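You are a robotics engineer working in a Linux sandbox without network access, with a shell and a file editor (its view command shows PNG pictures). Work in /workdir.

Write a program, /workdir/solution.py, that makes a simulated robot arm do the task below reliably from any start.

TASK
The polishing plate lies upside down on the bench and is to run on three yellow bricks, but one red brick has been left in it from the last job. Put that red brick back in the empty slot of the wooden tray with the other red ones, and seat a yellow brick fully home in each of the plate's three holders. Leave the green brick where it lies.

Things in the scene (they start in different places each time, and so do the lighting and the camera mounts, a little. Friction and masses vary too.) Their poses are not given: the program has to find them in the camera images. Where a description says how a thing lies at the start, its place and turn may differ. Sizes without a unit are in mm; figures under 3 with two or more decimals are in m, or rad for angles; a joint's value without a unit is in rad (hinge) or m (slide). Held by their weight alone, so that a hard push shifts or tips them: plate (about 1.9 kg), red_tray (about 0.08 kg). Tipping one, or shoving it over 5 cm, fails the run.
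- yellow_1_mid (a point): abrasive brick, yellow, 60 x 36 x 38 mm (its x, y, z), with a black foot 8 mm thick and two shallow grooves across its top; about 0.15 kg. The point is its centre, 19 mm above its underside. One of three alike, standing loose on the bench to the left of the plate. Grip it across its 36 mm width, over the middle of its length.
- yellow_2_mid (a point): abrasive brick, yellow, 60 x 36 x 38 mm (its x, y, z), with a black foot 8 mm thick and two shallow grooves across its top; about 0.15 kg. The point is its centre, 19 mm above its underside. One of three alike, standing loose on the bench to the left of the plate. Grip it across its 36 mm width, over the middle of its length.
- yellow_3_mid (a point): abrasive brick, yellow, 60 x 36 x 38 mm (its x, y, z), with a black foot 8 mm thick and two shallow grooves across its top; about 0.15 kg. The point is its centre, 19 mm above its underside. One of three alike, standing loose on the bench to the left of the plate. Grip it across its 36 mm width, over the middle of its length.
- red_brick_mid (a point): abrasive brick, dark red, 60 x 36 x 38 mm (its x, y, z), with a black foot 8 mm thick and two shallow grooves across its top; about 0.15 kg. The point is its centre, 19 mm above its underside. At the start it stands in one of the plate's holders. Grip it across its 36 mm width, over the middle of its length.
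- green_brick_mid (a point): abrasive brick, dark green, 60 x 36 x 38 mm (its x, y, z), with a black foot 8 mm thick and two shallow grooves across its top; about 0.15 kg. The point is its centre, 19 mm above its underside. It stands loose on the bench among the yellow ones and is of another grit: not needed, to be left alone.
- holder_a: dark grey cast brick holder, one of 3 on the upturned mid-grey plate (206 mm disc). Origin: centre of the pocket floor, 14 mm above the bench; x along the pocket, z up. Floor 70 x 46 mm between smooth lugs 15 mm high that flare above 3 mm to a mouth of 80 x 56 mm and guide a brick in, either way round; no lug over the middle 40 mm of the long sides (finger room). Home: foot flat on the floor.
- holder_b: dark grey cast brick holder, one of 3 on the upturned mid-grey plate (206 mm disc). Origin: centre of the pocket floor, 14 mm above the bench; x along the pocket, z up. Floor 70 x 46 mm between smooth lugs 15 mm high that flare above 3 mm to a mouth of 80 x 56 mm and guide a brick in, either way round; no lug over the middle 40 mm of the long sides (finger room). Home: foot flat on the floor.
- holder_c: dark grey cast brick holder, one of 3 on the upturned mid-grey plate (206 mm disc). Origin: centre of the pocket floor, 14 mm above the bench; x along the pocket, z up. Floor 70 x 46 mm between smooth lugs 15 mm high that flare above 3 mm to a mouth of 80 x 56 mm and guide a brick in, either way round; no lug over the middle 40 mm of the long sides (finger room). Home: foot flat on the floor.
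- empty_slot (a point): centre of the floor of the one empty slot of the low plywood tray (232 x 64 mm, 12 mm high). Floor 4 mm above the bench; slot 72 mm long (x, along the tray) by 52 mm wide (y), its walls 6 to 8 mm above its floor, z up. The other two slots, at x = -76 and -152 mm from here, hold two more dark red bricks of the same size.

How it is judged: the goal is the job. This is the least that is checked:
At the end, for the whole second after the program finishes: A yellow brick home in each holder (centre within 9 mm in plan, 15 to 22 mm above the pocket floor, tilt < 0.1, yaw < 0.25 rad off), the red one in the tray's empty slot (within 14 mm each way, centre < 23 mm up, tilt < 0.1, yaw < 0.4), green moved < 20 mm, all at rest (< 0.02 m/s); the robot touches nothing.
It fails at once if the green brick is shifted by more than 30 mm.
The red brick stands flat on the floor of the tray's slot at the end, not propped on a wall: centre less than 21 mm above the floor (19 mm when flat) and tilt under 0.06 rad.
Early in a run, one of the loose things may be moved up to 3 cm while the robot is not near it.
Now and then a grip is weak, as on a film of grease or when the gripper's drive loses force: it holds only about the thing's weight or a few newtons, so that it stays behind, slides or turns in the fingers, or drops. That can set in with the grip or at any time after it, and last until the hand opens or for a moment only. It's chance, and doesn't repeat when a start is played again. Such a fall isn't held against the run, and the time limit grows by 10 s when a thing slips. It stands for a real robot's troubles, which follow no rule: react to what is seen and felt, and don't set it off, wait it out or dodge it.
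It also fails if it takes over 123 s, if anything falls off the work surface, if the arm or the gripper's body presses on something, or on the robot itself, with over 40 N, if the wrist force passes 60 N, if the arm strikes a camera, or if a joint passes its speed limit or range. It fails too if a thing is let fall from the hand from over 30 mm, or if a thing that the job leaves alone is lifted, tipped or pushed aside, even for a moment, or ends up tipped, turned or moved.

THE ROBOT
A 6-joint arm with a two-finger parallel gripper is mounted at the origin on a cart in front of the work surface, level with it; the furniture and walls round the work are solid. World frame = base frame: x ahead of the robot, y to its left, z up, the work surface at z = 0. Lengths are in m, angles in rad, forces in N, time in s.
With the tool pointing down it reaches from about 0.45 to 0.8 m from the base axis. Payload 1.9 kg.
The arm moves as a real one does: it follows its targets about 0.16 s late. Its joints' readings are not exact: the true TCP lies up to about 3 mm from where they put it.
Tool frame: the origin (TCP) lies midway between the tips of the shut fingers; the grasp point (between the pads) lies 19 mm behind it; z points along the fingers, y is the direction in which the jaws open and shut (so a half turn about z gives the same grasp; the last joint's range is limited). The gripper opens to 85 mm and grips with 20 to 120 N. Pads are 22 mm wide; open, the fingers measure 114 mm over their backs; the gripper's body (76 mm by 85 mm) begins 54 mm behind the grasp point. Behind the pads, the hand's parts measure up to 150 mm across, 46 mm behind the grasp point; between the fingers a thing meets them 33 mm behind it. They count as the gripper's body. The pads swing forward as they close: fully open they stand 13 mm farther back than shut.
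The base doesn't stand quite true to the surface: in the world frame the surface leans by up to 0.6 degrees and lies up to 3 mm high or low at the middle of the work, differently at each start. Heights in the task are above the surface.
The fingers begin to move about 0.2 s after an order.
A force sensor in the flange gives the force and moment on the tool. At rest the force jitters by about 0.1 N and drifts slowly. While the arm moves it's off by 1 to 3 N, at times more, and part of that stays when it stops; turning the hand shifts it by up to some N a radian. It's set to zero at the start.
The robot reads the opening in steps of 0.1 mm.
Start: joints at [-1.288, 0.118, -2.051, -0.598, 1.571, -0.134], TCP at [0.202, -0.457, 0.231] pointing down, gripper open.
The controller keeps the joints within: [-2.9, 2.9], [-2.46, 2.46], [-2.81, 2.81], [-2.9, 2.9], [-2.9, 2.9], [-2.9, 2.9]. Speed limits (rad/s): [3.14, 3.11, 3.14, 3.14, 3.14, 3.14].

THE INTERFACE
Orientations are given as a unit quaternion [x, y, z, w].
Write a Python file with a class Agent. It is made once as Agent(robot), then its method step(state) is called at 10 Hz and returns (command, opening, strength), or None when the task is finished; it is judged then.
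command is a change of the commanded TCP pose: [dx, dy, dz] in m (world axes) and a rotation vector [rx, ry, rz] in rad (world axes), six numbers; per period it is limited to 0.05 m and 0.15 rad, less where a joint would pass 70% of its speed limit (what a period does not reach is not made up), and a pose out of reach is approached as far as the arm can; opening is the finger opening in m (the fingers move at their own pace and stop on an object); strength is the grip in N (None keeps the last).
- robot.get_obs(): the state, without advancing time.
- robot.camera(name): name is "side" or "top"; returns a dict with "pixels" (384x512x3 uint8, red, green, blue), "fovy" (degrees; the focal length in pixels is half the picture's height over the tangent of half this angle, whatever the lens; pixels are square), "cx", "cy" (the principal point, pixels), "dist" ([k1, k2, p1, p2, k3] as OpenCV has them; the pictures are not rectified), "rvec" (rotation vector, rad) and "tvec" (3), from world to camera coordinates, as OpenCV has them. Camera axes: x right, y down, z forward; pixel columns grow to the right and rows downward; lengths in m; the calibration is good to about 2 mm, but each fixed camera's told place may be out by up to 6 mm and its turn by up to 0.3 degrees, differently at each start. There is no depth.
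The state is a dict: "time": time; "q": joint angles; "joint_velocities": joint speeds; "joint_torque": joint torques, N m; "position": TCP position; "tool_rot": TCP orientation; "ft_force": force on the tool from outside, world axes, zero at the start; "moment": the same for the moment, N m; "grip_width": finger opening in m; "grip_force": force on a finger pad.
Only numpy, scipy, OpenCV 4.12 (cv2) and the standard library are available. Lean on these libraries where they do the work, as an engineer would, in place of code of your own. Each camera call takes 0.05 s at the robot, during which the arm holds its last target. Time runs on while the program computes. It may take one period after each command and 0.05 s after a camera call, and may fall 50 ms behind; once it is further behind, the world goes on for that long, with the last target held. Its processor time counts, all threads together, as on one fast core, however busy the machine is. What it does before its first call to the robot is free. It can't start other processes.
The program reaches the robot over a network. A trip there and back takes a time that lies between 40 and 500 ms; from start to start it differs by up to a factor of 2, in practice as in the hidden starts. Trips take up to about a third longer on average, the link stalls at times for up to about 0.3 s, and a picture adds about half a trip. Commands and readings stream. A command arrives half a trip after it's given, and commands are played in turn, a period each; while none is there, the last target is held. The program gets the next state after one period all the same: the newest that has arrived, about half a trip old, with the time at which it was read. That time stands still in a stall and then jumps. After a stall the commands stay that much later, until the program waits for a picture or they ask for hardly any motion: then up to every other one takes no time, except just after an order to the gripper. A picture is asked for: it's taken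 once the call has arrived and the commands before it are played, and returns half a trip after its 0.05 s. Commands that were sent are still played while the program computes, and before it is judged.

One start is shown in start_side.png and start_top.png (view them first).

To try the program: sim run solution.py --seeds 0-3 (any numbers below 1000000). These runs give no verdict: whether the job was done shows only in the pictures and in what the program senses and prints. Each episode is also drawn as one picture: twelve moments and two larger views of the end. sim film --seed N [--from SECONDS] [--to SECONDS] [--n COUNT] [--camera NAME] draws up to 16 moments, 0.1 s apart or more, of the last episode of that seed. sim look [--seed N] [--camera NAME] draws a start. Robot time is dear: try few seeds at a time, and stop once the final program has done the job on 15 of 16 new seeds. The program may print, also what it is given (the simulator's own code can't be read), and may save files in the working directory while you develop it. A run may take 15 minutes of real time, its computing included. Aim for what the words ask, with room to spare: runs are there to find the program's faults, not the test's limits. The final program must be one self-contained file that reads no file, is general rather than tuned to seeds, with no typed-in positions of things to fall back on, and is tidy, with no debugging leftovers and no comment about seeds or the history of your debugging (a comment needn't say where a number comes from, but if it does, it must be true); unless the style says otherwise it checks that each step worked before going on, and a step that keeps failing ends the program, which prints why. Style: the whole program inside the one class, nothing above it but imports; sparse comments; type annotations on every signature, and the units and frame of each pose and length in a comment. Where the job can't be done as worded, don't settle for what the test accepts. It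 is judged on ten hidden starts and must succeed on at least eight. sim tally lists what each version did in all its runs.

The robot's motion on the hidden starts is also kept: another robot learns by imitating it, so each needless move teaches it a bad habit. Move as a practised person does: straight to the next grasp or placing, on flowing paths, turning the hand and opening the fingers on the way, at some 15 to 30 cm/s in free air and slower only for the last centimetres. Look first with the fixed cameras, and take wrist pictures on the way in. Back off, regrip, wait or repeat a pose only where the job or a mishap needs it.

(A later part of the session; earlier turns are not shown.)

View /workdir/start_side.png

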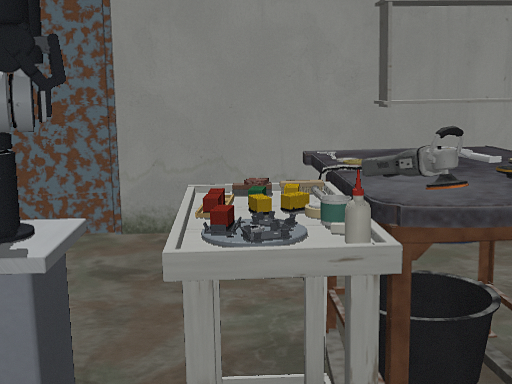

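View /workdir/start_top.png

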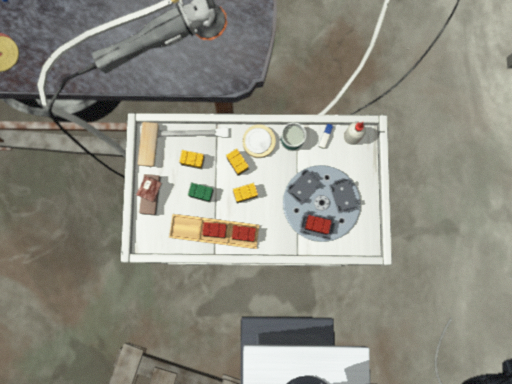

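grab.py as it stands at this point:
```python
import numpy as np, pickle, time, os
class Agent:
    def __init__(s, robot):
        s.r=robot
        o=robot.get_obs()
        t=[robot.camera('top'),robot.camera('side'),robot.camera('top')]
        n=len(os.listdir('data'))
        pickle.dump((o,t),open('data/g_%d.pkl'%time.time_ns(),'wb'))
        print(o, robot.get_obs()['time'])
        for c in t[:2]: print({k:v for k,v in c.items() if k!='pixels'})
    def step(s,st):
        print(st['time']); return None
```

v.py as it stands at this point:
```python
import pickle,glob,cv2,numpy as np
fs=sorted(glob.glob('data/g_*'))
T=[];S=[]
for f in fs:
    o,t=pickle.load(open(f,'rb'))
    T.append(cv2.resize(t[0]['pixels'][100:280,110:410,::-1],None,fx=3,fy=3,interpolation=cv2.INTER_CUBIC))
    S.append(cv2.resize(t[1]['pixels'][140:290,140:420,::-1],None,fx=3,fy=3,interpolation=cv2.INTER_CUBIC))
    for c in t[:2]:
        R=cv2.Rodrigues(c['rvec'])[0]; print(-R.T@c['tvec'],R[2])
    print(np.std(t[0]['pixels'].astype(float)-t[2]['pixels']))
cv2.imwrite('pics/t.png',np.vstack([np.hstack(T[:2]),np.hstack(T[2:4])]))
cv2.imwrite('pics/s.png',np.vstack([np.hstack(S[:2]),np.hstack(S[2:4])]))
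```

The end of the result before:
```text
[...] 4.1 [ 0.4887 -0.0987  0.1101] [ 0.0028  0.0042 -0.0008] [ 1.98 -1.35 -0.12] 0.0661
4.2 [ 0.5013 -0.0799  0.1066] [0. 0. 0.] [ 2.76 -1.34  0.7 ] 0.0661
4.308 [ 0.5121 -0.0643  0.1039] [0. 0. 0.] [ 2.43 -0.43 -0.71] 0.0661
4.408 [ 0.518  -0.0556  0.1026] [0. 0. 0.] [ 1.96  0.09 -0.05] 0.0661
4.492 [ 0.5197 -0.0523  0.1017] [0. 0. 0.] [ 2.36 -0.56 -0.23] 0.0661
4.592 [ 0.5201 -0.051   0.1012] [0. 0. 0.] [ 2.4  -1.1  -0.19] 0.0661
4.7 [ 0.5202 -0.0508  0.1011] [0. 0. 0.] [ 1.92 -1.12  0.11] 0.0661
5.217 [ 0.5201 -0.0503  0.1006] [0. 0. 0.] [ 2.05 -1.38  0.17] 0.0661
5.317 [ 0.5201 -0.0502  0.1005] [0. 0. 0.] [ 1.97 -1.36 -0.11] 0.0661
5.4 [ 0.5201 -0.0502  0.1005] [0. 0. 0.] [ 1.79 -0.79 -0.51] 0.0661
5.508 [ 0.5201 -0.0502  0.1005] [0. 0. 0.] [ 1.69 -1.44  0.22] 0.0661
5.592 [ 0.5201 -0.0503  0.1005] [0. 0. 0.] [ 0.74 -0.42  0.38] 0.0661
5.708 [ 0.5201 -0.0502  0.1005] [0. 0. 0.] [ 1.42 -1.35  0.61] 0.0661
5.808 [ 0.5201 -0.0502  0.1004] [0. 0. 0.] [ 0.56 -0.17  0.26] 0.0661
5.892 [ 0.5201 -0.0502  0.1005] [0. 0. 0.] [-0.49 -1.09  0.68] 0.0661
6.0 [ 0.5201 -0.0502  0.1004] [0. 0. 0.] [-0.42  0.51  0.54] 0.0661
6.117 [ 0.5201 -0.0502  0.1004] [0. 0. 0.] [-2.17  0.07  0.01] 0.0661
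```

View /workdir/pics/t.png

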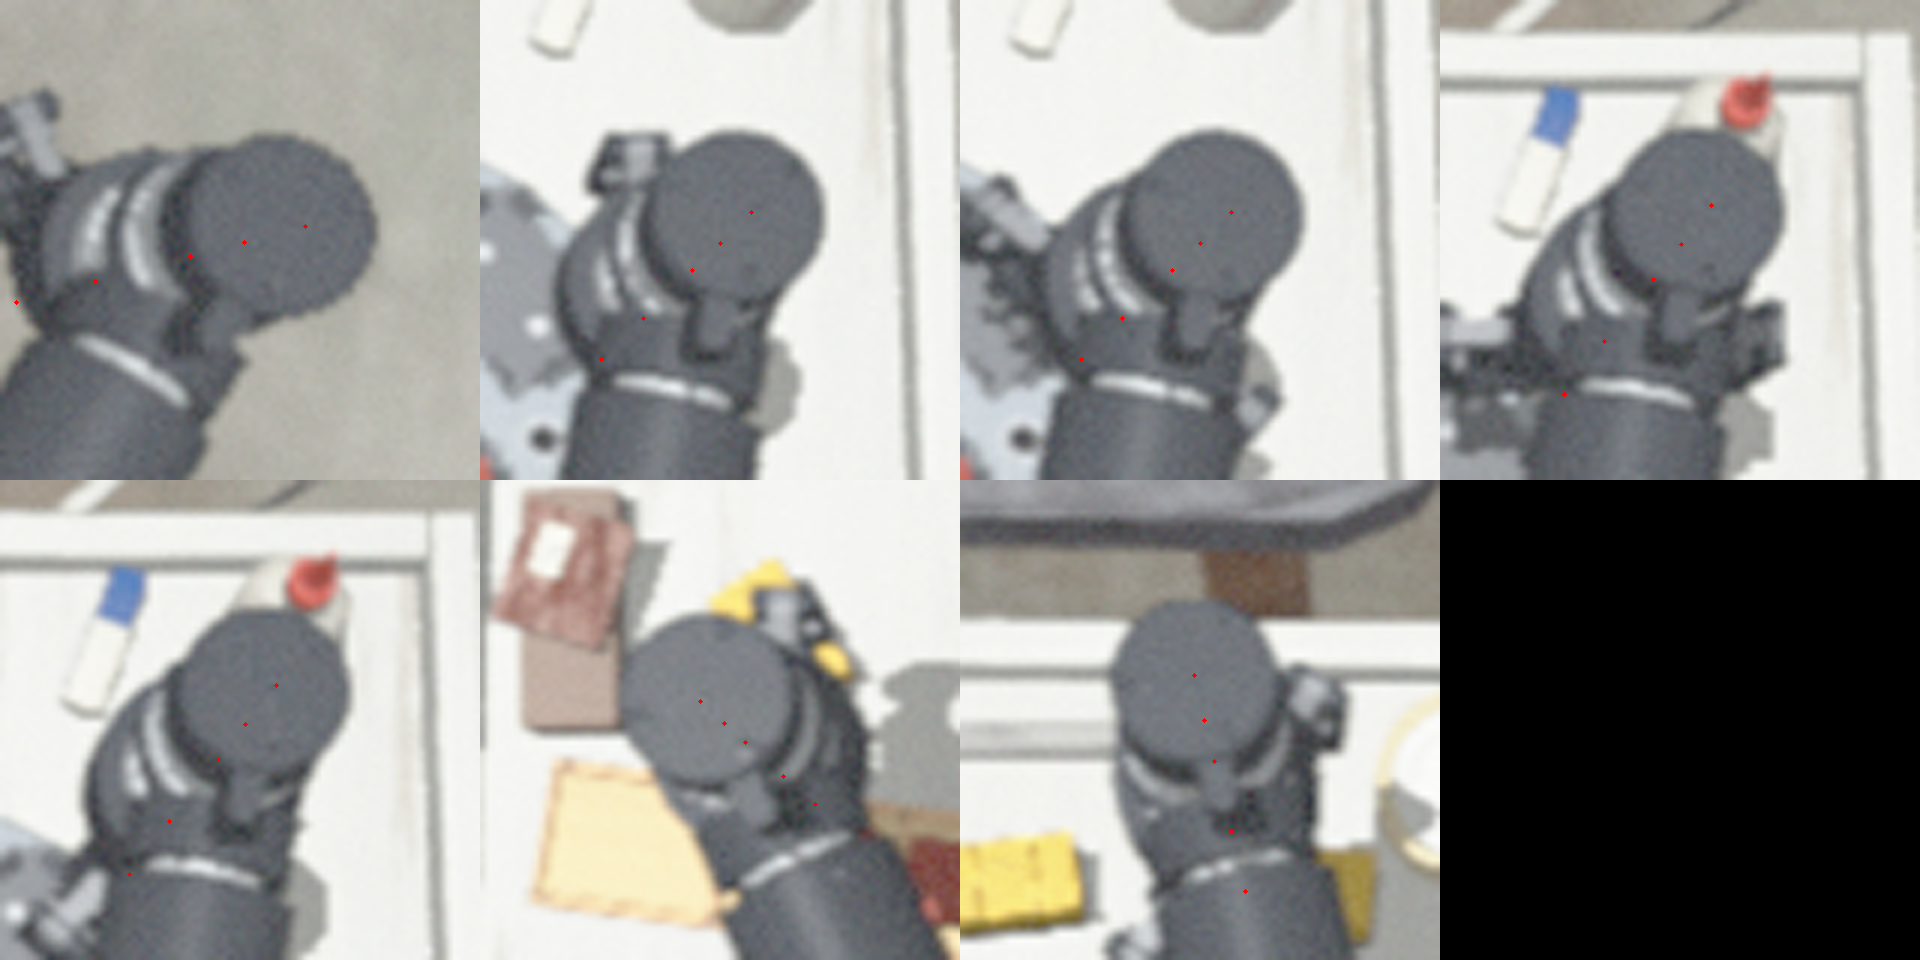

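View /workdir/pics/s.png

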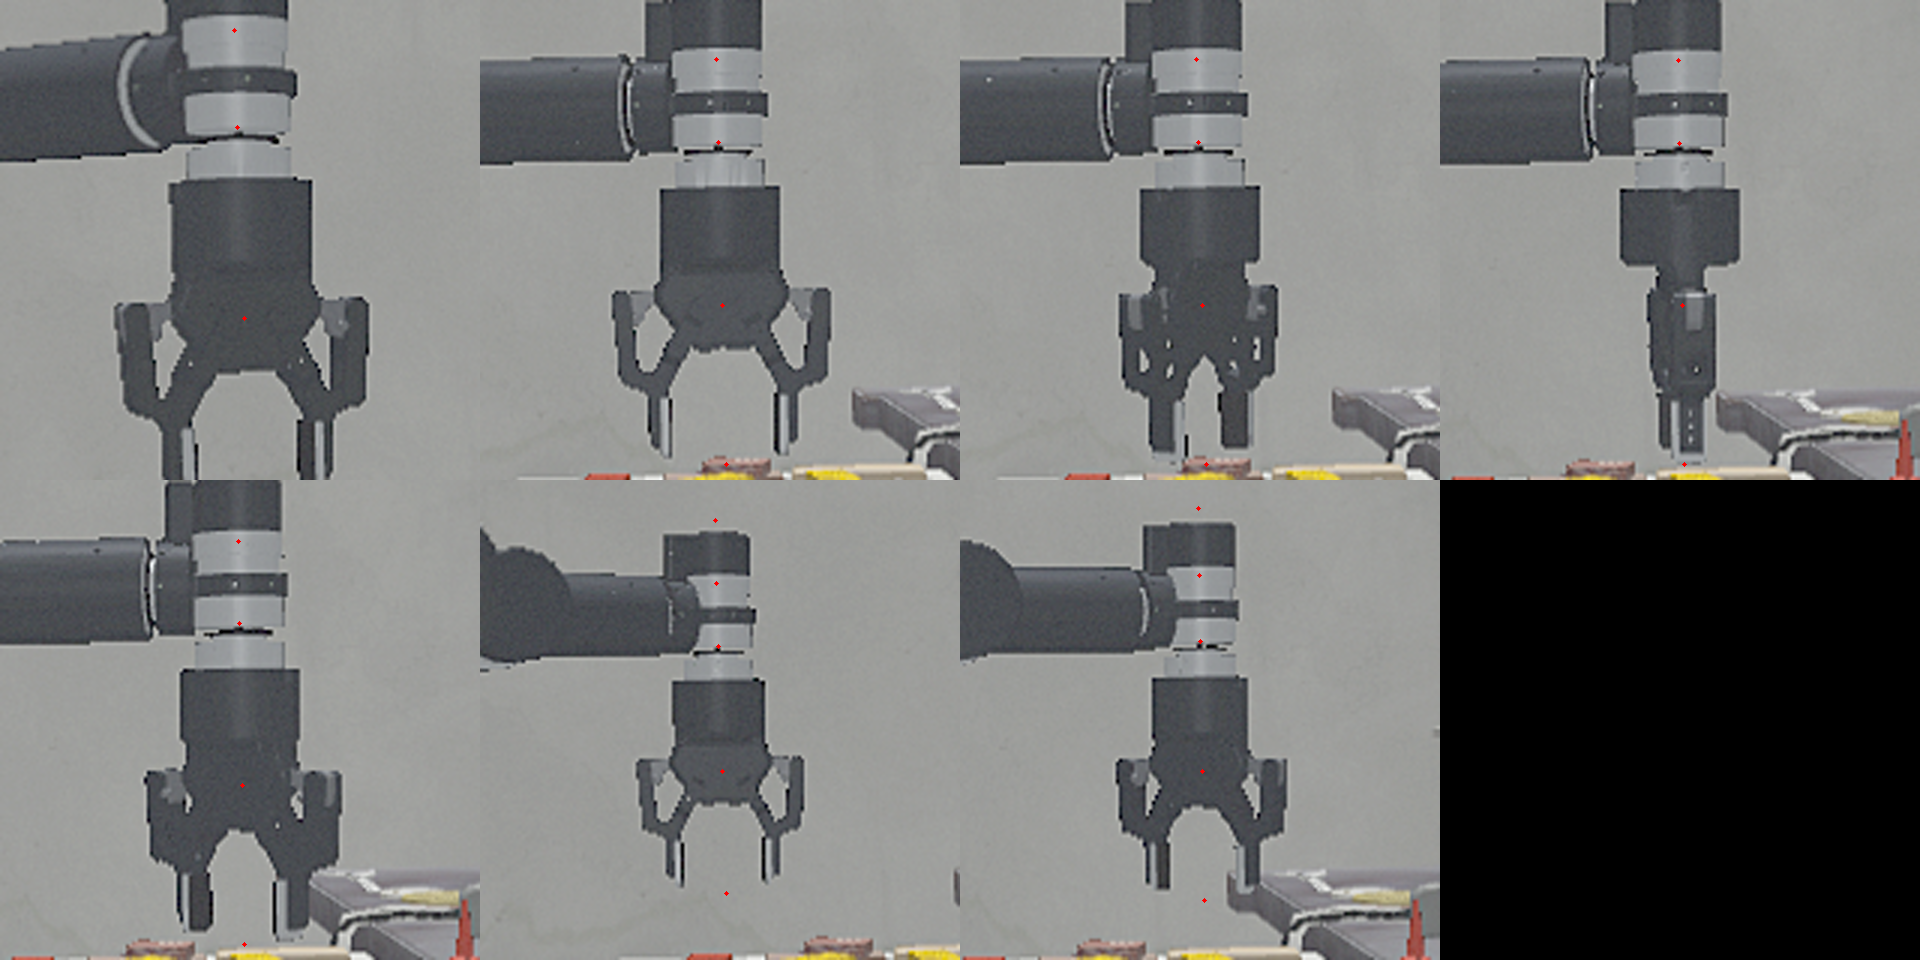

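```bash
cd /workdir; sed -i 's/^        print(o.*//; s/^        for c in t.*//' grab.py; sim run grab.py --seeds 4-15 | grep ran | tr '\n' ' '; cat > u.py <<'E'
import pickle,glob,cv2,numpy as np
def proj(c,p):
    f=192/np.tan(np.radians(c['fovy'])/2);K=np.array([[f,0,c['cx']],[0,f,c['cy']],[0,0,1]])
    return cv2.projectPoints(np.array(p,float).reshape(-1,3),c['rvec'],c['tvec'],K,c['dist'])[0].reshape(-1,2)
def ortho(c,z,x0=.35,x1=.8,y0=-.25,y1=.5,r=.001):
    X,Y=np.meshgrid(np.arange(x1,x0,-r),np.arange(y1,y0,-r),indexing='ij')
    u=proj(c,np.c_[X.ravel(),Y.ravel(),np.full(X.size,z)]).reshape(*X.shape,2).astype('f4')
    return cv2.remap(c['pixels'],u,None,cv2.INTER_CUBIC)
G=[pickle.load(open(f,'rb'))[1] for f in sorted(glob.glob('data/g_*'))]
E
python3 -c "
from u import *
I=[ortho(g[0],.02,r=.0015)[:,:,::-1] for g in G]
cv2.imwrite('pics/t.png',np.vstack([np.hstack(I[i:i+4]) for i in range(0,16,4)]))"
```

View /workdir/pics/t.png

```text
seed 4: ran (1.98 s) seed 5: ran (2.07 s) seed 6: ran (2.13 s) seed 7: ran (1.87 s) seed 8: ran (1.9 s) seed 9: ran (2.1 s) seed 10: ran (1.89 s) seed 11: ran (2.08 s) seed 12: ran (1.92 s) seed 13: ran (1.89 s) seed 14: ran (1.91 s) seed 15: ran (2.01 s)
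```

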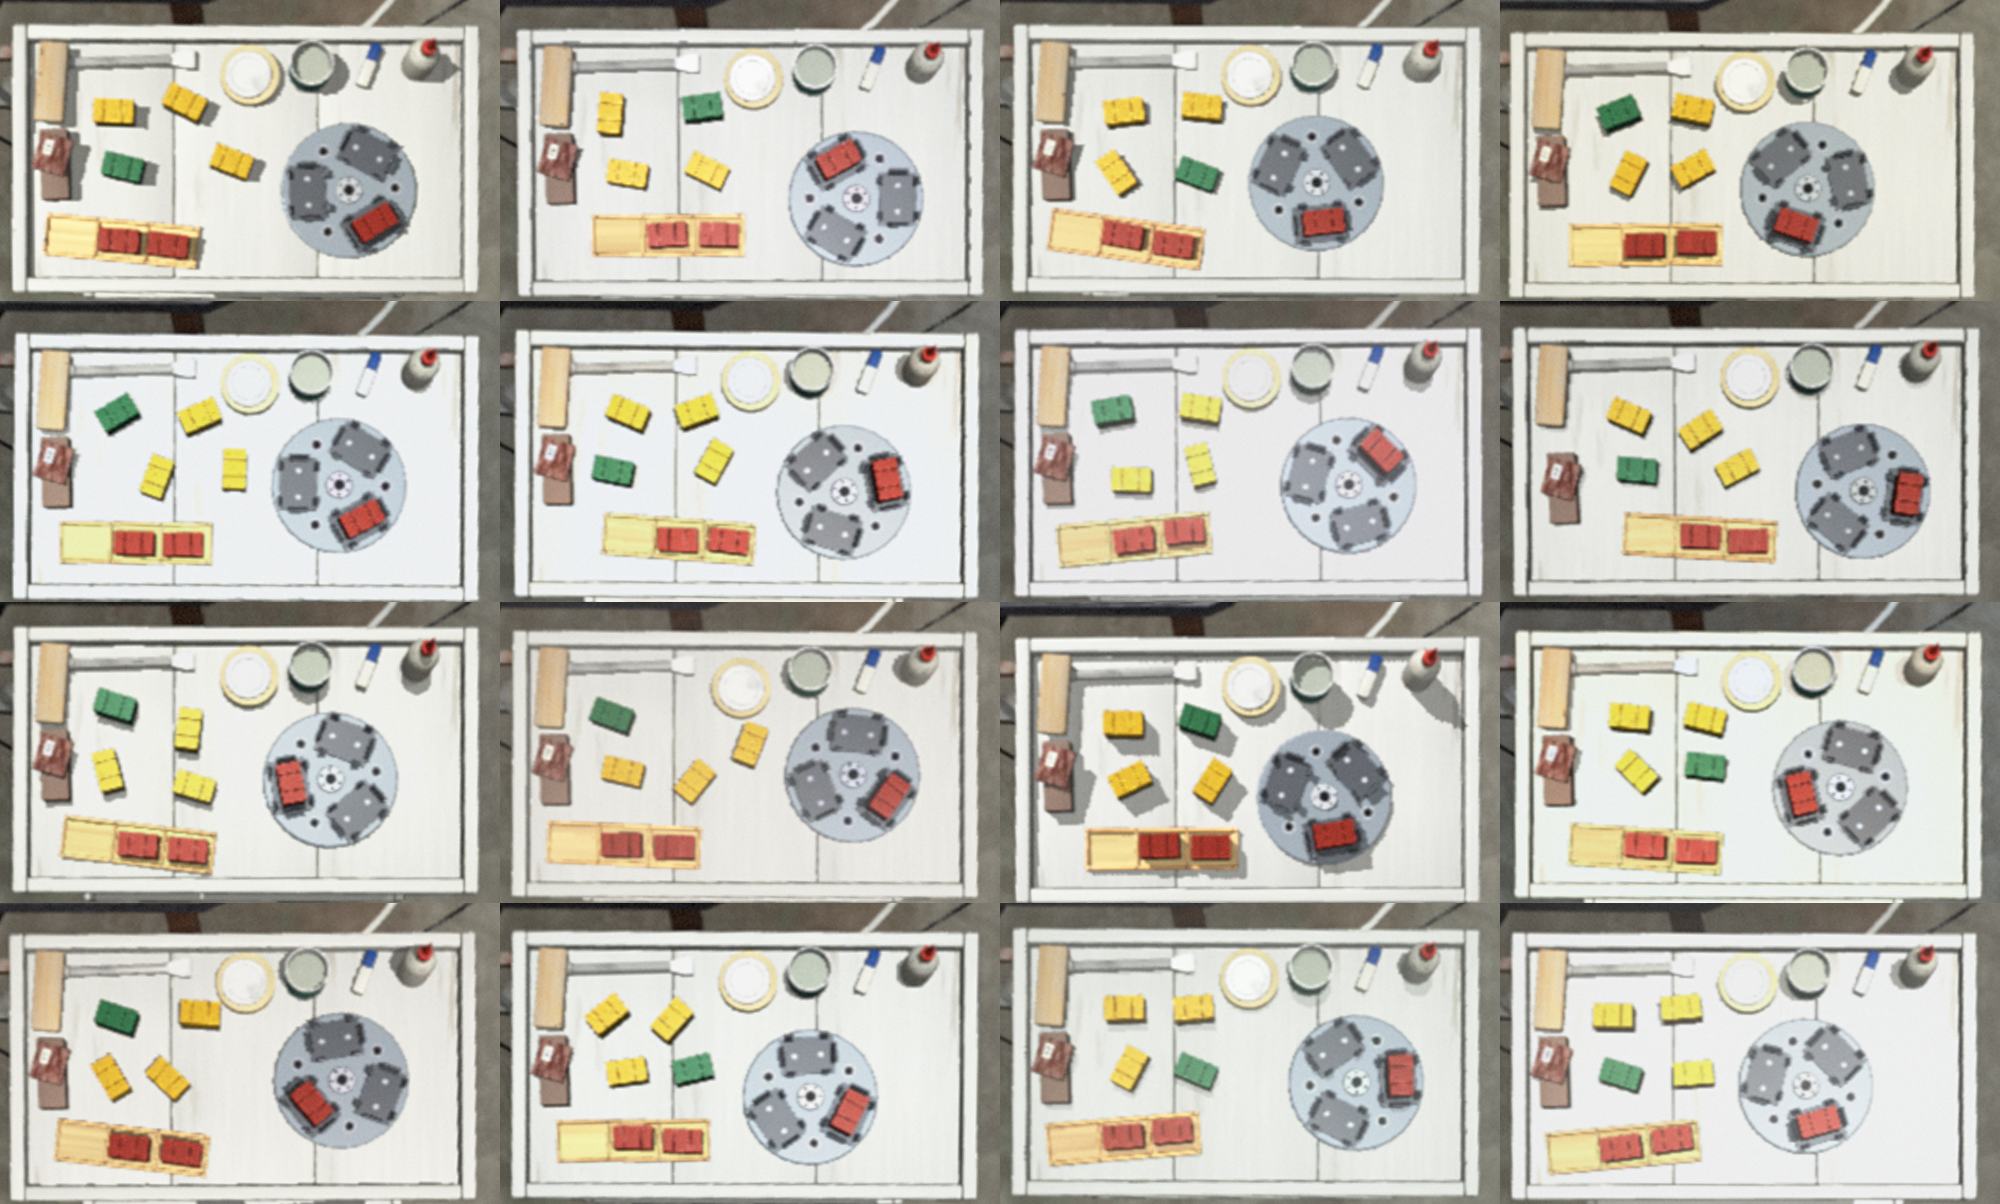

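```bash
cd /workdir; cat > m.py <<'E'
from u import *
from scipy import ndimage as nd
def tmpl(a,r=.002):
    n=int(.105/r); y,x=np.mgrid[-n:n+1,-n:n+1]*r; T=np.ones(x.shape,'f4')
    for k in range(3):
        b=a+k*2*np.pi/3; u=x*np.cos(b)+y*np.sin(b); v=-x*np.sin(b)+y*np.cos(b)
        T[(abs(u-.06)<.026)&(abs(v)<.038)]=.3; T[np.hypot(u+.07,v)<.006]=0
    T[np.hypot(x,y)<.006]=0
    return T
A=[];B=[]
for g in G:
    I=ortho(g[0],.012,r=.001); gr=I[:,:,2].astype('f4'); s=cv2.resize(gr,None,fx=.5,fy=.5,interpolation=cv2.INTER_AREA)
    best=max(((m:=cv2.minMaxLoc(cv2.matchTemplate(s,tmpl(a),cv2.TM_CCOEFF_NORMED)))[1],m[3],a) for a in np.radians(np.arange(0,120,4)))
    c=(np.array(best[1])+52)*2+.5;a=best[2]
    d=nd.gaussian_laplace(gr,4)
    P=[];
    for p in [c]+[c-70*np.array([np.cos(b),np.sin(b)]) for b in a+np.arange(3)*2*np.pi/3]:
        x,y=p.round().astype(int); w=d[y-8:y+9,x-8:x+9]; w=np.maximum(w-.5*w.max(),0); cy,cx=nd.center_of_mass(w); P.append([x-8+cx,y-8+cy])
    P=np.array(P); cc=P[1:].mean(0); z=(P[1:]-cc)@[1,1j]; a=np.angle(-(z*np.exp(-2j*np.pi/3*np.arange(3))).sum())
    print(round(best[0],2),abs(z).round(1),(P[0]-cc).round(1))
    for k in range(3):
        b=a+k*2*np.pi/3; R=np.array([[np.cos(b),-np.sin(b)],[np.sin(b),np.cos(b)]])/4
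        W=cv2.warpAffine(I,np.c_[R,cc-R@[440,440]],(881,881),flags=cv2.INTER_CUBIC|cv2.WARP_INVERSE_MAP)
        (A if int(W[440,680,0])-W[440,680,2]<30 else B).append(W)
a=np.median(A,0);b=np.median(B,0)
gr=a[:,:,2]; d=-nd.gaussian_laplace(gr,10)
for y in (360,520):
    w=d[y-30:y+31,650:711]; w=np.maximum(w-.5*w.max(),0); cy,cx=nd.center_of_mass(w); print((650+cx-440)/4,(y-30+cy-440)/4)
print(gr[440,560::8]); print(gr[240:640:8,680])
cv2.imwrite('pics/t.png',np.hstack([a,b])[:,:,::-1])
E
python3 m.py
```

View /workdir/pics/t.png

```text
0.73 [70.1 69.9 70.1] [ 0.5 -0.4]
0.7 [69.9 69.9 69.8] [ 0.9 -0.5]
0.75 [70.2 70.1 69.9] [ 0.4 -0.6]
0.73 [69.6 69.8 69.8] [ 0.3 -0.5]
0.75 [70.  69.9 69.7] [ 0.5 -0.9]
0.72 [69.5 69.6 69.4] [ 0.4 -1. ]
0.69 [70.1 70.3 70.1] [ 0.6 -0.6]
0.72 [69.9 70.  69.8] [ 1.  -0.6]
0.68 [69.8 70.  69.8] [ 0.5 -1. ]
0.73 [69.9 69.8 69.8] [ 0.6 -0.8]
0.7 [69.8 69.8 69.9] [ 0.2 -0.9]
0.74 [69.9 70.  69.8] [ 0.5 -0.8]
0.74 [70.2 70.3 70.1] [ 0.7 -1. ]
0.69 [70.2 70.1 69.9] [ 0.3 -0.8]
0.7 [70.  70.4 70. ] [ 0.8 -0.5]
0.7 [69.9 69.8 69.8] [ 0.5 -0.8]
/workdir/m.py:24: RuntimeWarning: overflow encountered in scalar subtract
  (A if int(W[440,680,0])-W[440,680,2]<30 else B).append(W)
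numpy/_core/fromnumeric.py:3860: RuntimeWarning: Mean of empty slice.
  return _methods._mean(a, axis=axis, dtype=dtype,
numpy/_core/_methods.py:144: RuntimeWarning: invalid value encountered in scalar divide
  ret = ret.dtype.type(ret / rcount)
Traceback (most recent call last):
  File "/workdir/m.py", line 26, in <module>
    gr=a[:,:,2]; d=-nd.gaussian_laplace(gr,10)
       ~^^^^^^^
IndexError: invalid index to scalar variable.
```

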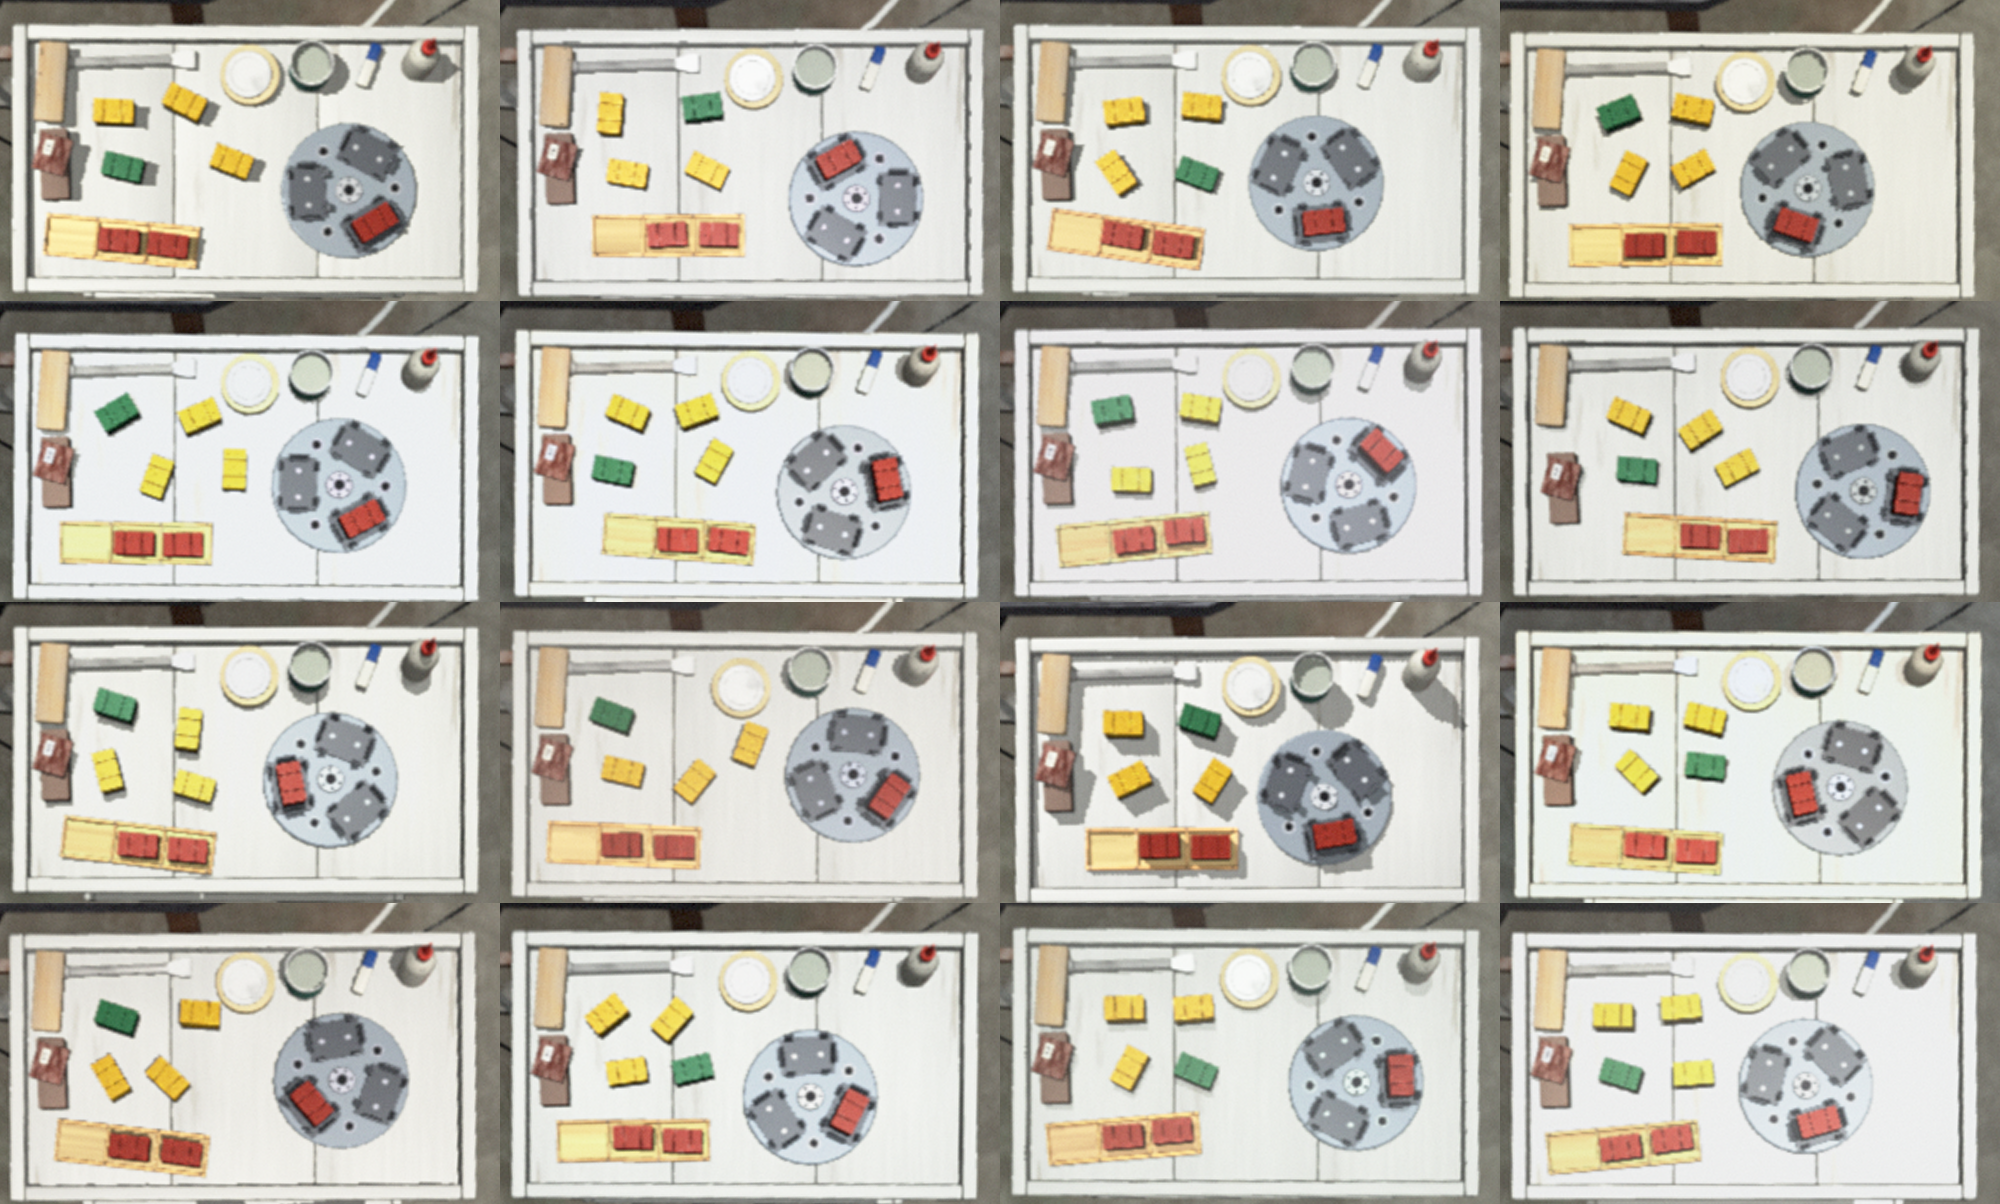

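```bash
cd /workdir; sed -i 's/-W\[440,680,2\]/-int(W[440,680,2])/' m.py; python3 m.py | tail -n +17; python3 -c "
from u import *
R=[]
for i in (0,1,4,6,9,10):
  I=ortho(G[i][0],.02,r=.0015).astype('f4')
  r,g,b=I[...,0],I[...,1],I[...,2]
  hsv=cv2.cvtColor(I/255,cv2.COLOR_RGB2HSV)
  R.append(np.hstack([np.minimum(r,g)-b, (r-np.maximum(g,b))*1.5, hsv[...,1]*255,hsv[...,0]*3]))
  m=hsv[...,1]>.3
cv2.imwrite('pics/s.png',np.vstack(R).clip(0,255))"
```

View /workdir/pics/t.png

View /workdir/pics/s.png

```text
62.15722495458101 -20.034744377356873
62.28002290276214 20.08869628390866
[212.5 193.5 162.  143.5 140.  142.5 143.5 141.  140.5 142.  142.  141.5
 142.  142.5 142.5 143.5 144.  142.5 142.5 141.5 142.5 141.5 142.  142.
 142.5 142.  142.5 142.  140.5 145.5 163.5 195.5 212.  214.5 200.  188.5
 202.5 222.5 230.5 233.5 233. ]
[212.  204.  181.  144.5 105.   89.5  84.5  94.  116.  137.  143.  144.5
 152.  179.5 208.  221.  210.  174.5 152.  142.5 143.  142.5 143.  142.5
 142.5 143.5 141.  140.  141.  142.5 142.  142.  153.  177.5 202.  219.5
 210.  178.5 150.5 141.  138.5 132.5 117.5  96.   83.   84.5  94.5 117.5
 160.5 197.5]
[ WARN:0@3.998] global loadsave.cpp:1063 imwrite_ Unsupported depth image for selected encoder is fallbacked to CV_8U.
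[ WARN:0@0.288] global loadsave.cpp:1063 imwrite_ Unsupported depth image for selected encoder is fallbacked to CV_8U.
```

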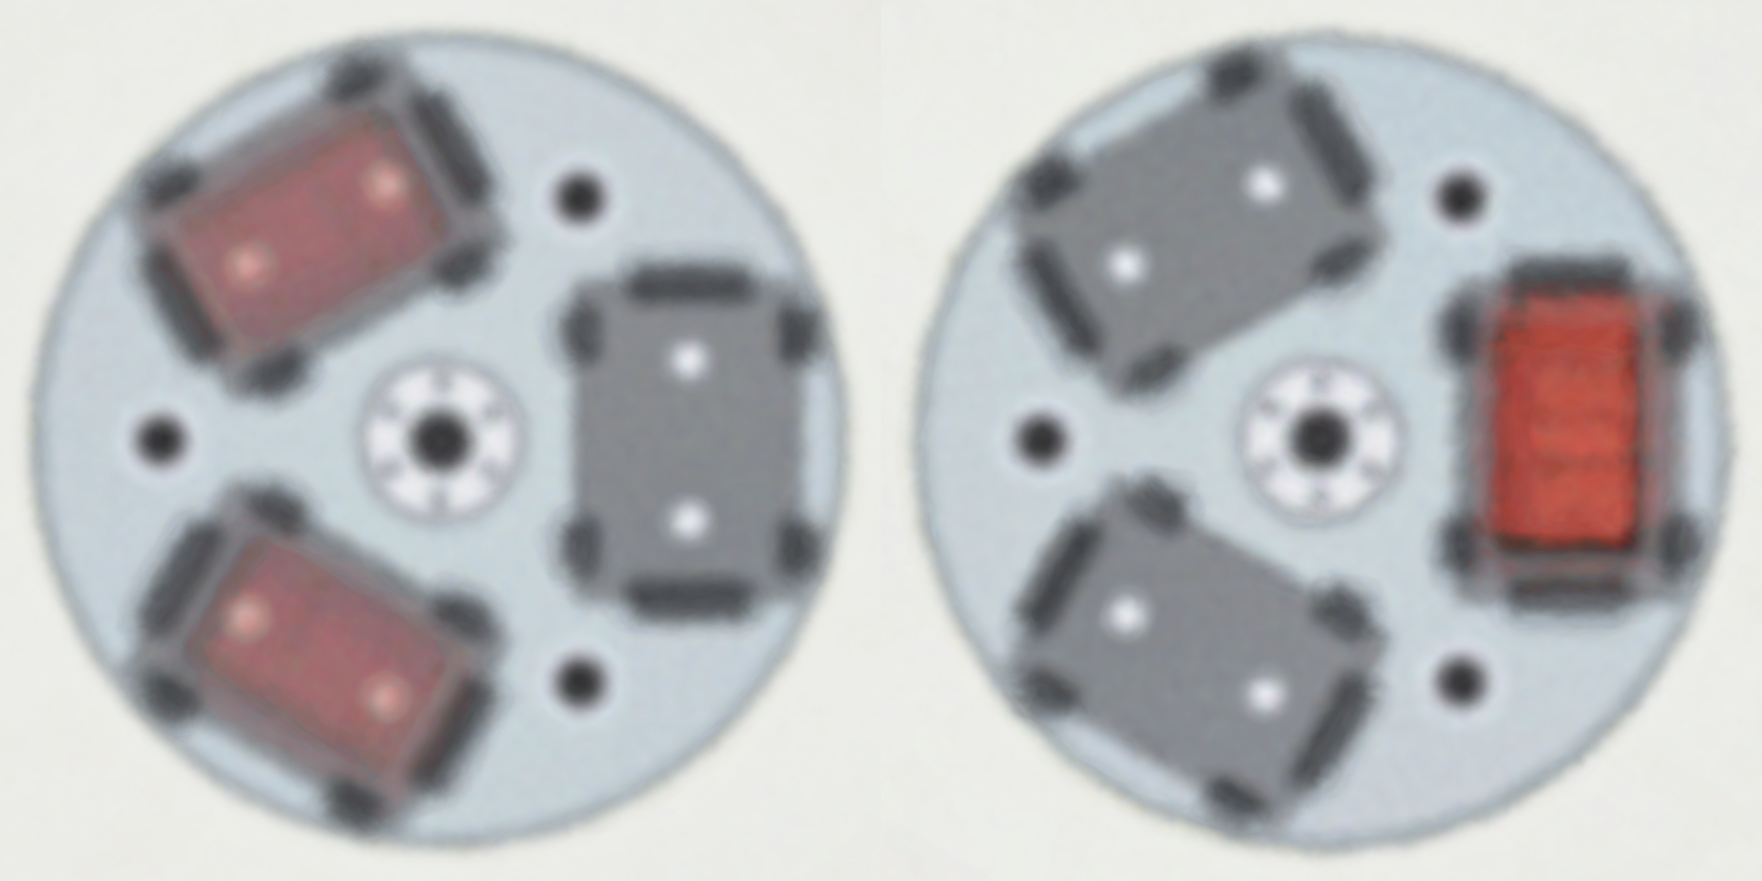

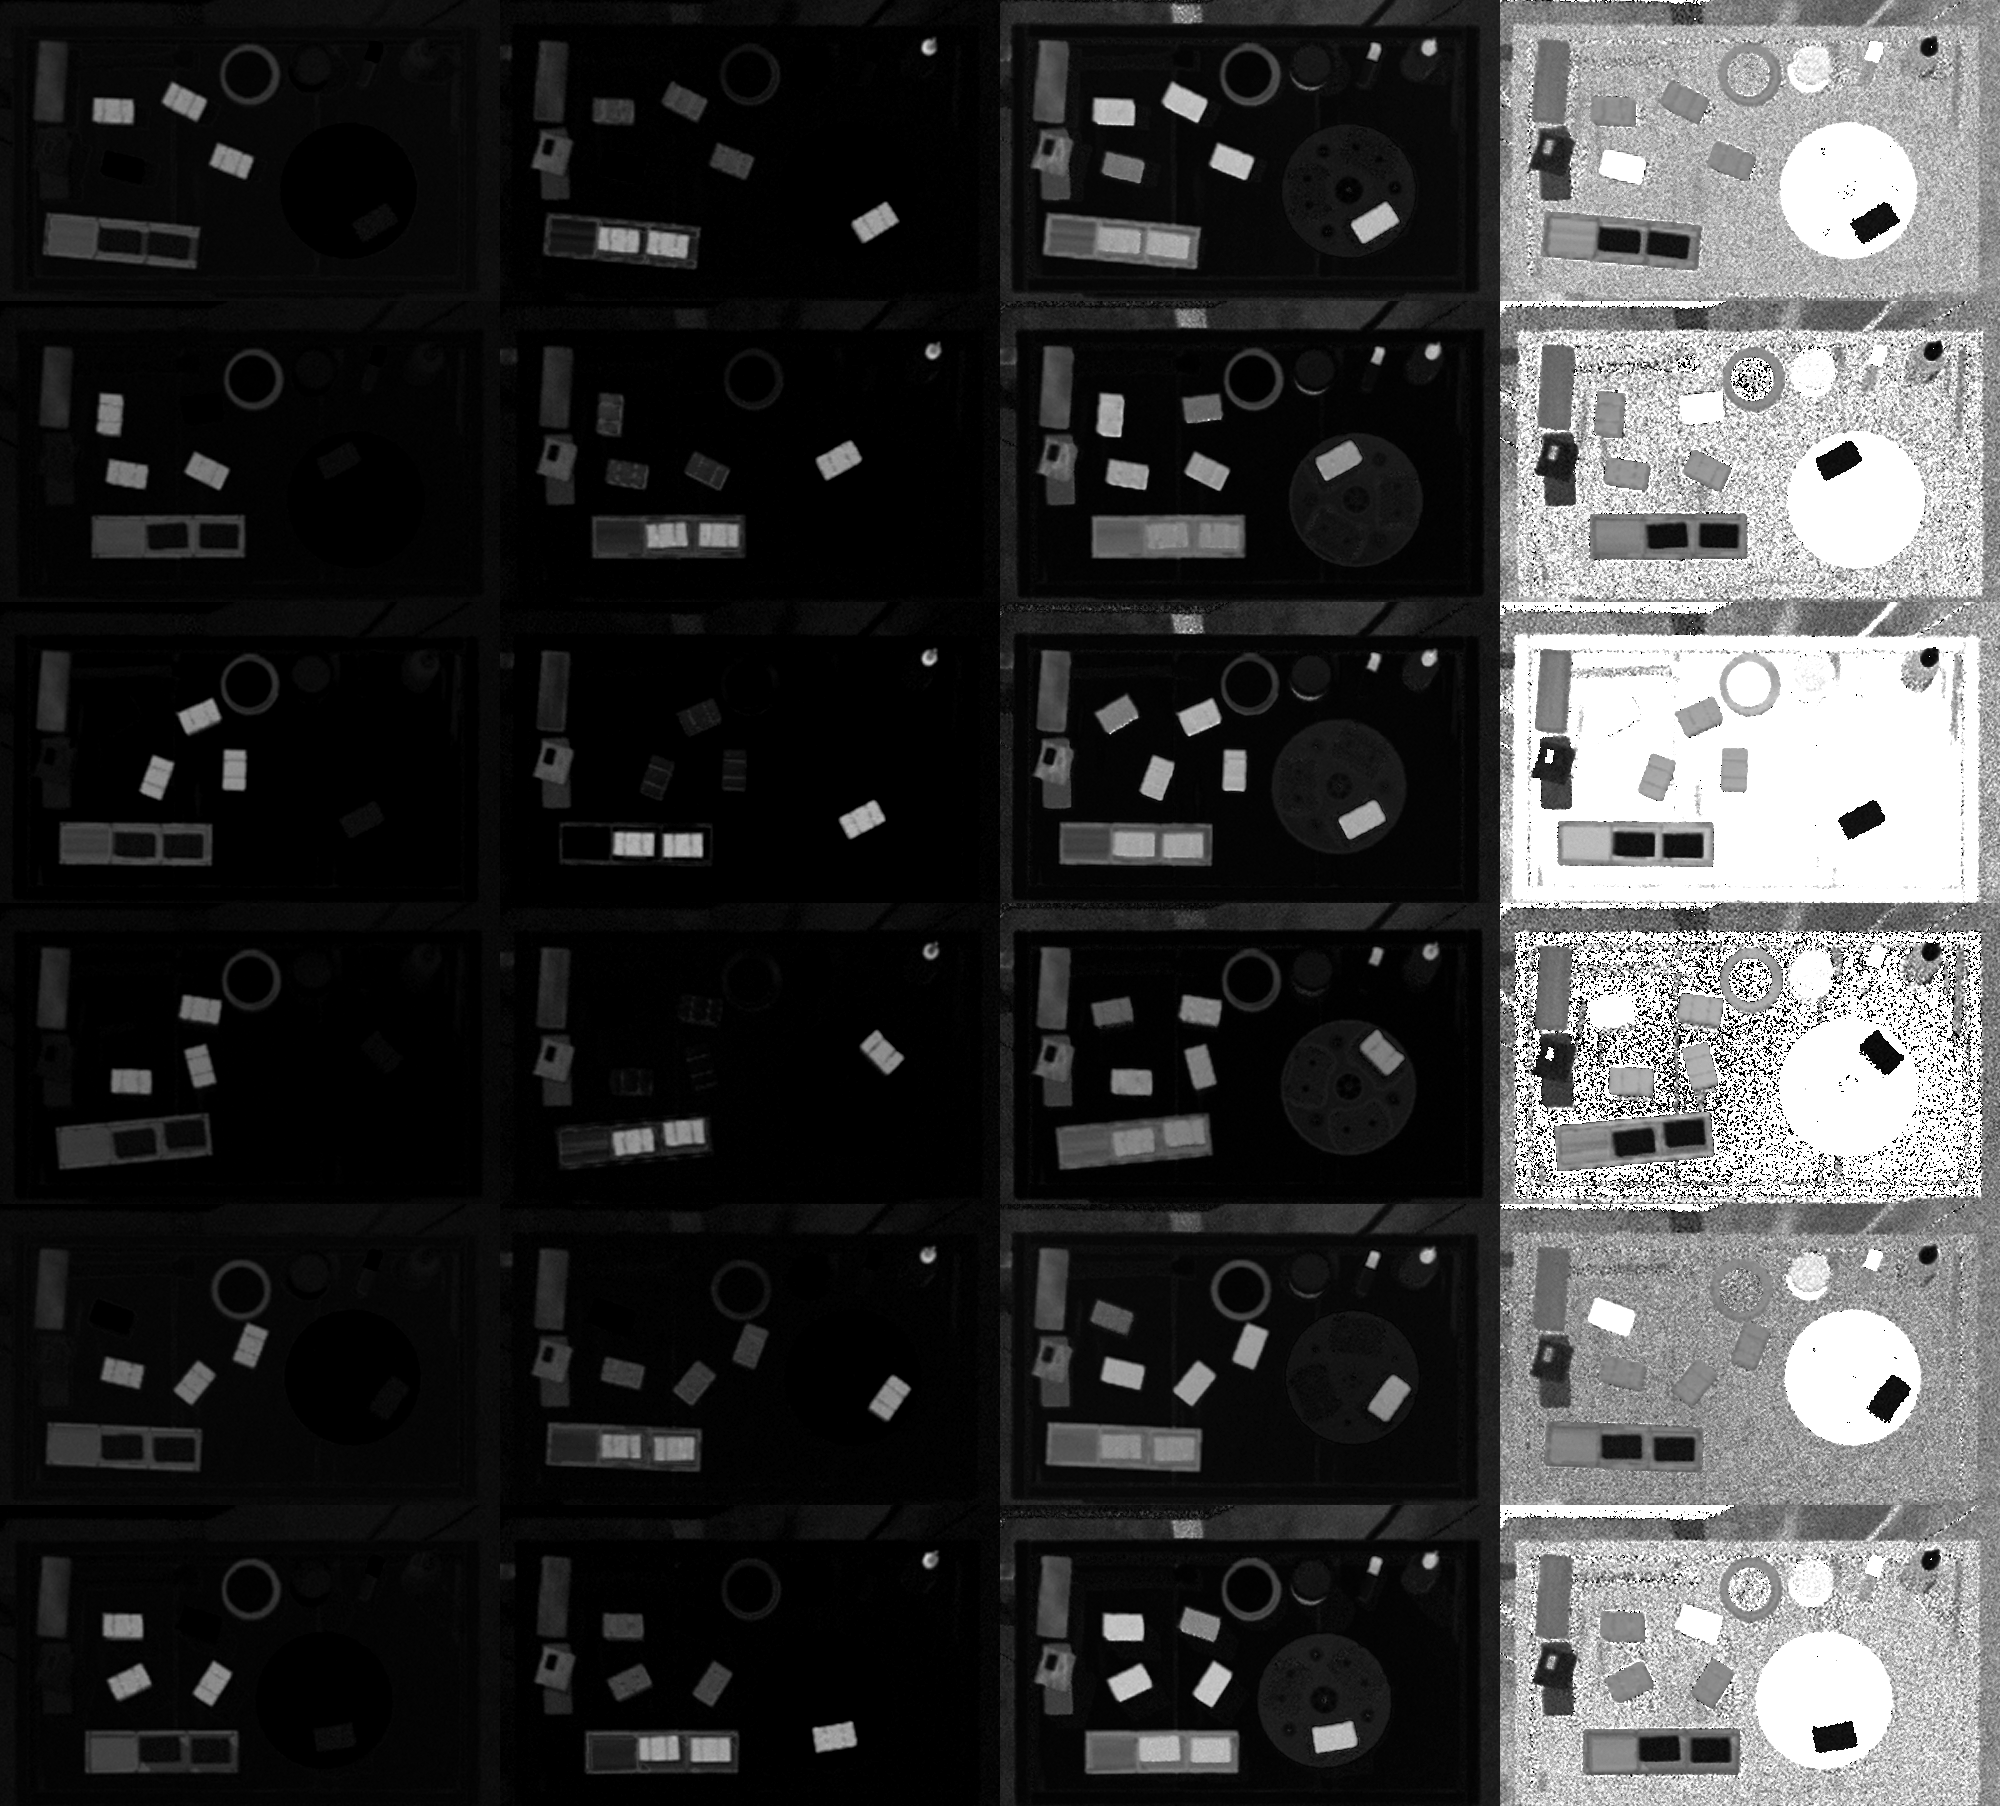

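```bash
cd /workdir; cat > m2.py <<'E'
from u import *
P,L=pickle.load(open(sorted(glob.glob('data/e_*'))[-1],'rb'))
for c in [g[0] for g in G]+[P[6][0],P[7][0]]:
    I=ortho(c,.02,r=.001); hsv=cv2.cvtColor(I.astype('f4')/255,cv2.COLOR_RGB2HSV); h,s,v=cv2.split(hsv); h=(h+60)%360-60
    out=''
    for nm,m in dict(Y=(s>.25)&(h>25)&(h<70),R=(s>.3)&(h<18),G=(s>.25)&(h>100)&(h<175)).items():
        m=cv2.erode(m.astype('u1'),np.ones((7,7)))
        n,l,st,ce=cv2.connectedComponentsWithStats(m)
        for i in range(1,n):
            if st[i,4]>700 and ce[i,1]>110 and (ce[i,0]>105): out+=' %s%d(h%d s%d-%d v%d)'%(nm,st[i,4]//100,np.median(h[l==i]),*np.percentile(s[l==i]*100,[5,95]),np.median(v[l==i])*100)
    print(out)
# cap height/radius from side silhouettes
for t,c,o in P[2:]:
    p=o['position']; g=c['pixels'].mean(2)
    zs=np.arange(.27,.31,.0005); u=proj(c,p+np.c_[zs*0+.01,zs*0,zs]).astype('f4'); a=cv2.remap(g.astype('f4'),u[None],None,1)[0]
    top=zs[np.argmax(a>60)]
    xs=np.arange(-.06,.06,.0005); u=proj(c,p+np.c_[xs,xs*0,xs*0+.15]).astype('f4'); a=cv2.remap(g.astype('f4'),u[None],None,1)[0]; e=xs[a<60]
    zs=np.arange(.15,.19,.0005); u=proj(c,p+np.c_[zs*0+.01,zs*0,zs]).astype('f4'); a=cv2.remap(g.astype('f4'),u[None],None,1)[0]
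    print(top,e.min(),e.max(),zs[np.argmax(a>60)])
E
python3 m2.py
```

```text
 Y17(h46 s71-77 v92) Y19(h47 s67-76 v93) Y16(h46 s71-77 v92) Y68(h47 s28-45 v97) R17(h5 s70-75 v62) R15(h5 s60-66 v72) R15(h5 s63-68 v69) G14(h138 s41-46 v54)
 Y18(h48 s58-69 v95) Y15(h50 s54-62 v97) Y16(h49 s55-64 v96) Y66(h41 s32-42 v93) R16(h4 s53-59 v75) R15(h4 s48-54 v82) R15(h4 s49-53 v83) G15(h141 s37-42 v58)
 Y18(h47 s66-74 v93) Y19(h47 s65-74 v94) Y16(h49 s62-68 v95) Y65(h45 s33-44 v95) R18(h5 s62-67 v67) R15(h5 s56-60 v74) R15(h5 s56-61 v73) G14(h139 s39-44 v55)
 Y18(h45 s72-78 v91) Y16(h46 s71-76 v92) Y17(h45 s73-78 v91) Y72(h46 s36-49 v94) R17(h6 s65-70 v67) R14(h6 s66-70 v66) R15(h6 s67-72 v64) G15(h137 s46-53 v47)
 Y16(h54 s63-70 v92) Y15(h55 s59-68 v92) Y16(h55 s61-67 v92) Y31(h55 s28-39 v90) R16(h5 s63-67 v75) R14(h5 s62-66 v76) R14(h5 s61-65 v78) G14(h139 s44-51 v56)
 Y16(h54 s63-70 v92) Y17(h55 s62-69 v92) Y15(h56 s58-65 v92) Y62(h54 s27-39 v92) R18(h6 s61-67 v78) R15(h6 s56-63 v83) R14(h5 s57-62 v83) G14(h137 s40-45 v60)
 Y16(h57 s47-53 v91) Y14(h58 s46-50 v91) Y17(h57 s46-54 v91) Y52(h45 s28-34 v91) R14(h3 s43-50 v79) R15(h5 s46-51 v81) R15(h5 s48-53 v80) G13(h140 s31-35 v63)
 Y17(h48 s65-71 v90) Y16(h49 s62-68 v91) Y15(h50 s61-67 v91) Y70(h46 s29-47 v90) R19(h5 s61-69 v67) R14(h5 s58-62 v72) R14(h5 s54-61 v74) G15(h140 s39-45 v54)
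 Y17(h56 s53-63 v93) Y16(h54 s56-64 v93) Y16(h55 s53-61 v93) Y68(h47 s30-44 v91) R17(h6 s54-60 v80) R15(h5 s56-61 v78) R14(h5 s55-60 v79) G15(h138 s36-41 v61)
 Y16(h45 s59-63 v92) Y17(h44 s61-65 v91) Y16(h45 s59-63 v92) Y68(h41 s32-43 v94) R16(h5 s52-57 v71) R15(h6 s52-57 v68) R15(h6 s51-56 v71) G12(h134 s30-35 v50)
 Y19(h45 s72-79 v91) Y15(h45 s74-79 v91) Y16(h46 s73-78 v92) Y66(h41 s32-47 v92) R18(h5 s69-76 v62) R16(h5 s69-74 v63) R15(h5 s69-75 v63) G14(h140 s48-55 v46)
 Y17(h54 s63-72 v92) Y18(h54 s62-73 v91) Y15(h56 s58-66 v92) Y62(h48 s33-41 v92) R17(h6 s61-66 v79) R15(h6 s55-63 v84) R14(h6 s54-62 v85) G15(h134 s37-43 v61)
 Y19(h44 s72-80 v90) Y15(h44 s73-78 v90) Y16(h45 s72-77 v91) Y65(h40 s35-46 v91) R17(h5 s64-70 v66) R16(h5 s66-71 v65) R15(h5 s64-69 v67) G14(h139 s47-53 v45)
 Y17(h49 s63-70 v94) Y16(h51 s58-66 v94) Y17(h51 s60-68 v94) Y68(h50 s27-44 v94) R16(h5 s52-57 v80) R14(h5 s55-61 v76) R14(h5 s53-60 v78) G14(h140 s37-41 v61)
 Y18(h48 s54-60 v94) Y18(h47 s55-62 v92) Y16(h49 s56-60 v94) Y66(h38 s33-43 v92) R17(h5 s47-52 v73) R15(h6 s48-51 v76) R15(h6 s49-53 v74) G12(h137 s28-32 v62)
 Y16(h56 s49-56 v92) Y17(h54 s53-58 v92) Y16(h58 s47-53 v92) Y56(h50 s26-38 v92) R15(h5 s45-49 v87) R15(h6 s48-52 v83) R15(h6 s49-54 v81) G12(h135 s28-34 v65)
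 Y19(h48 s64-75 v95) Y18(h48 s65-74 v94) Y33(h46 s30-41 v97) Y11(h35 s37-45 v49) R17(h5 s62-67 v70) R13(h5 s58-69 v32) G14(h139 s39-43 v58)
 Y19(h48 s64-73 v95) Y16(h50 s61-68 v96) Y65(h46 s31-43 v96) R15(h5 s56-60 v77) R15(h5 s56-61 v76)
0.29000000000000004 -0.03699999999999998 0.03650000000000009 0.17300000000000001
0.29000000000000004 -0.03699999999999998 0.03650000000000009 0.17300000000000001
0.28900000000000003 -0.03749999999999998 0.03650000000000009 0.17250000000000001
0.28900000000000003 -0.03749999999999998 0.03650000000000009 0.17200000000000001
0.29100000000000004 -0.03899999999999998 0.03550000000000009 0.17350000000000002
0.28900000000000003 -0.03799999999999998 0.03550000000000009 0.17250000000000001
```

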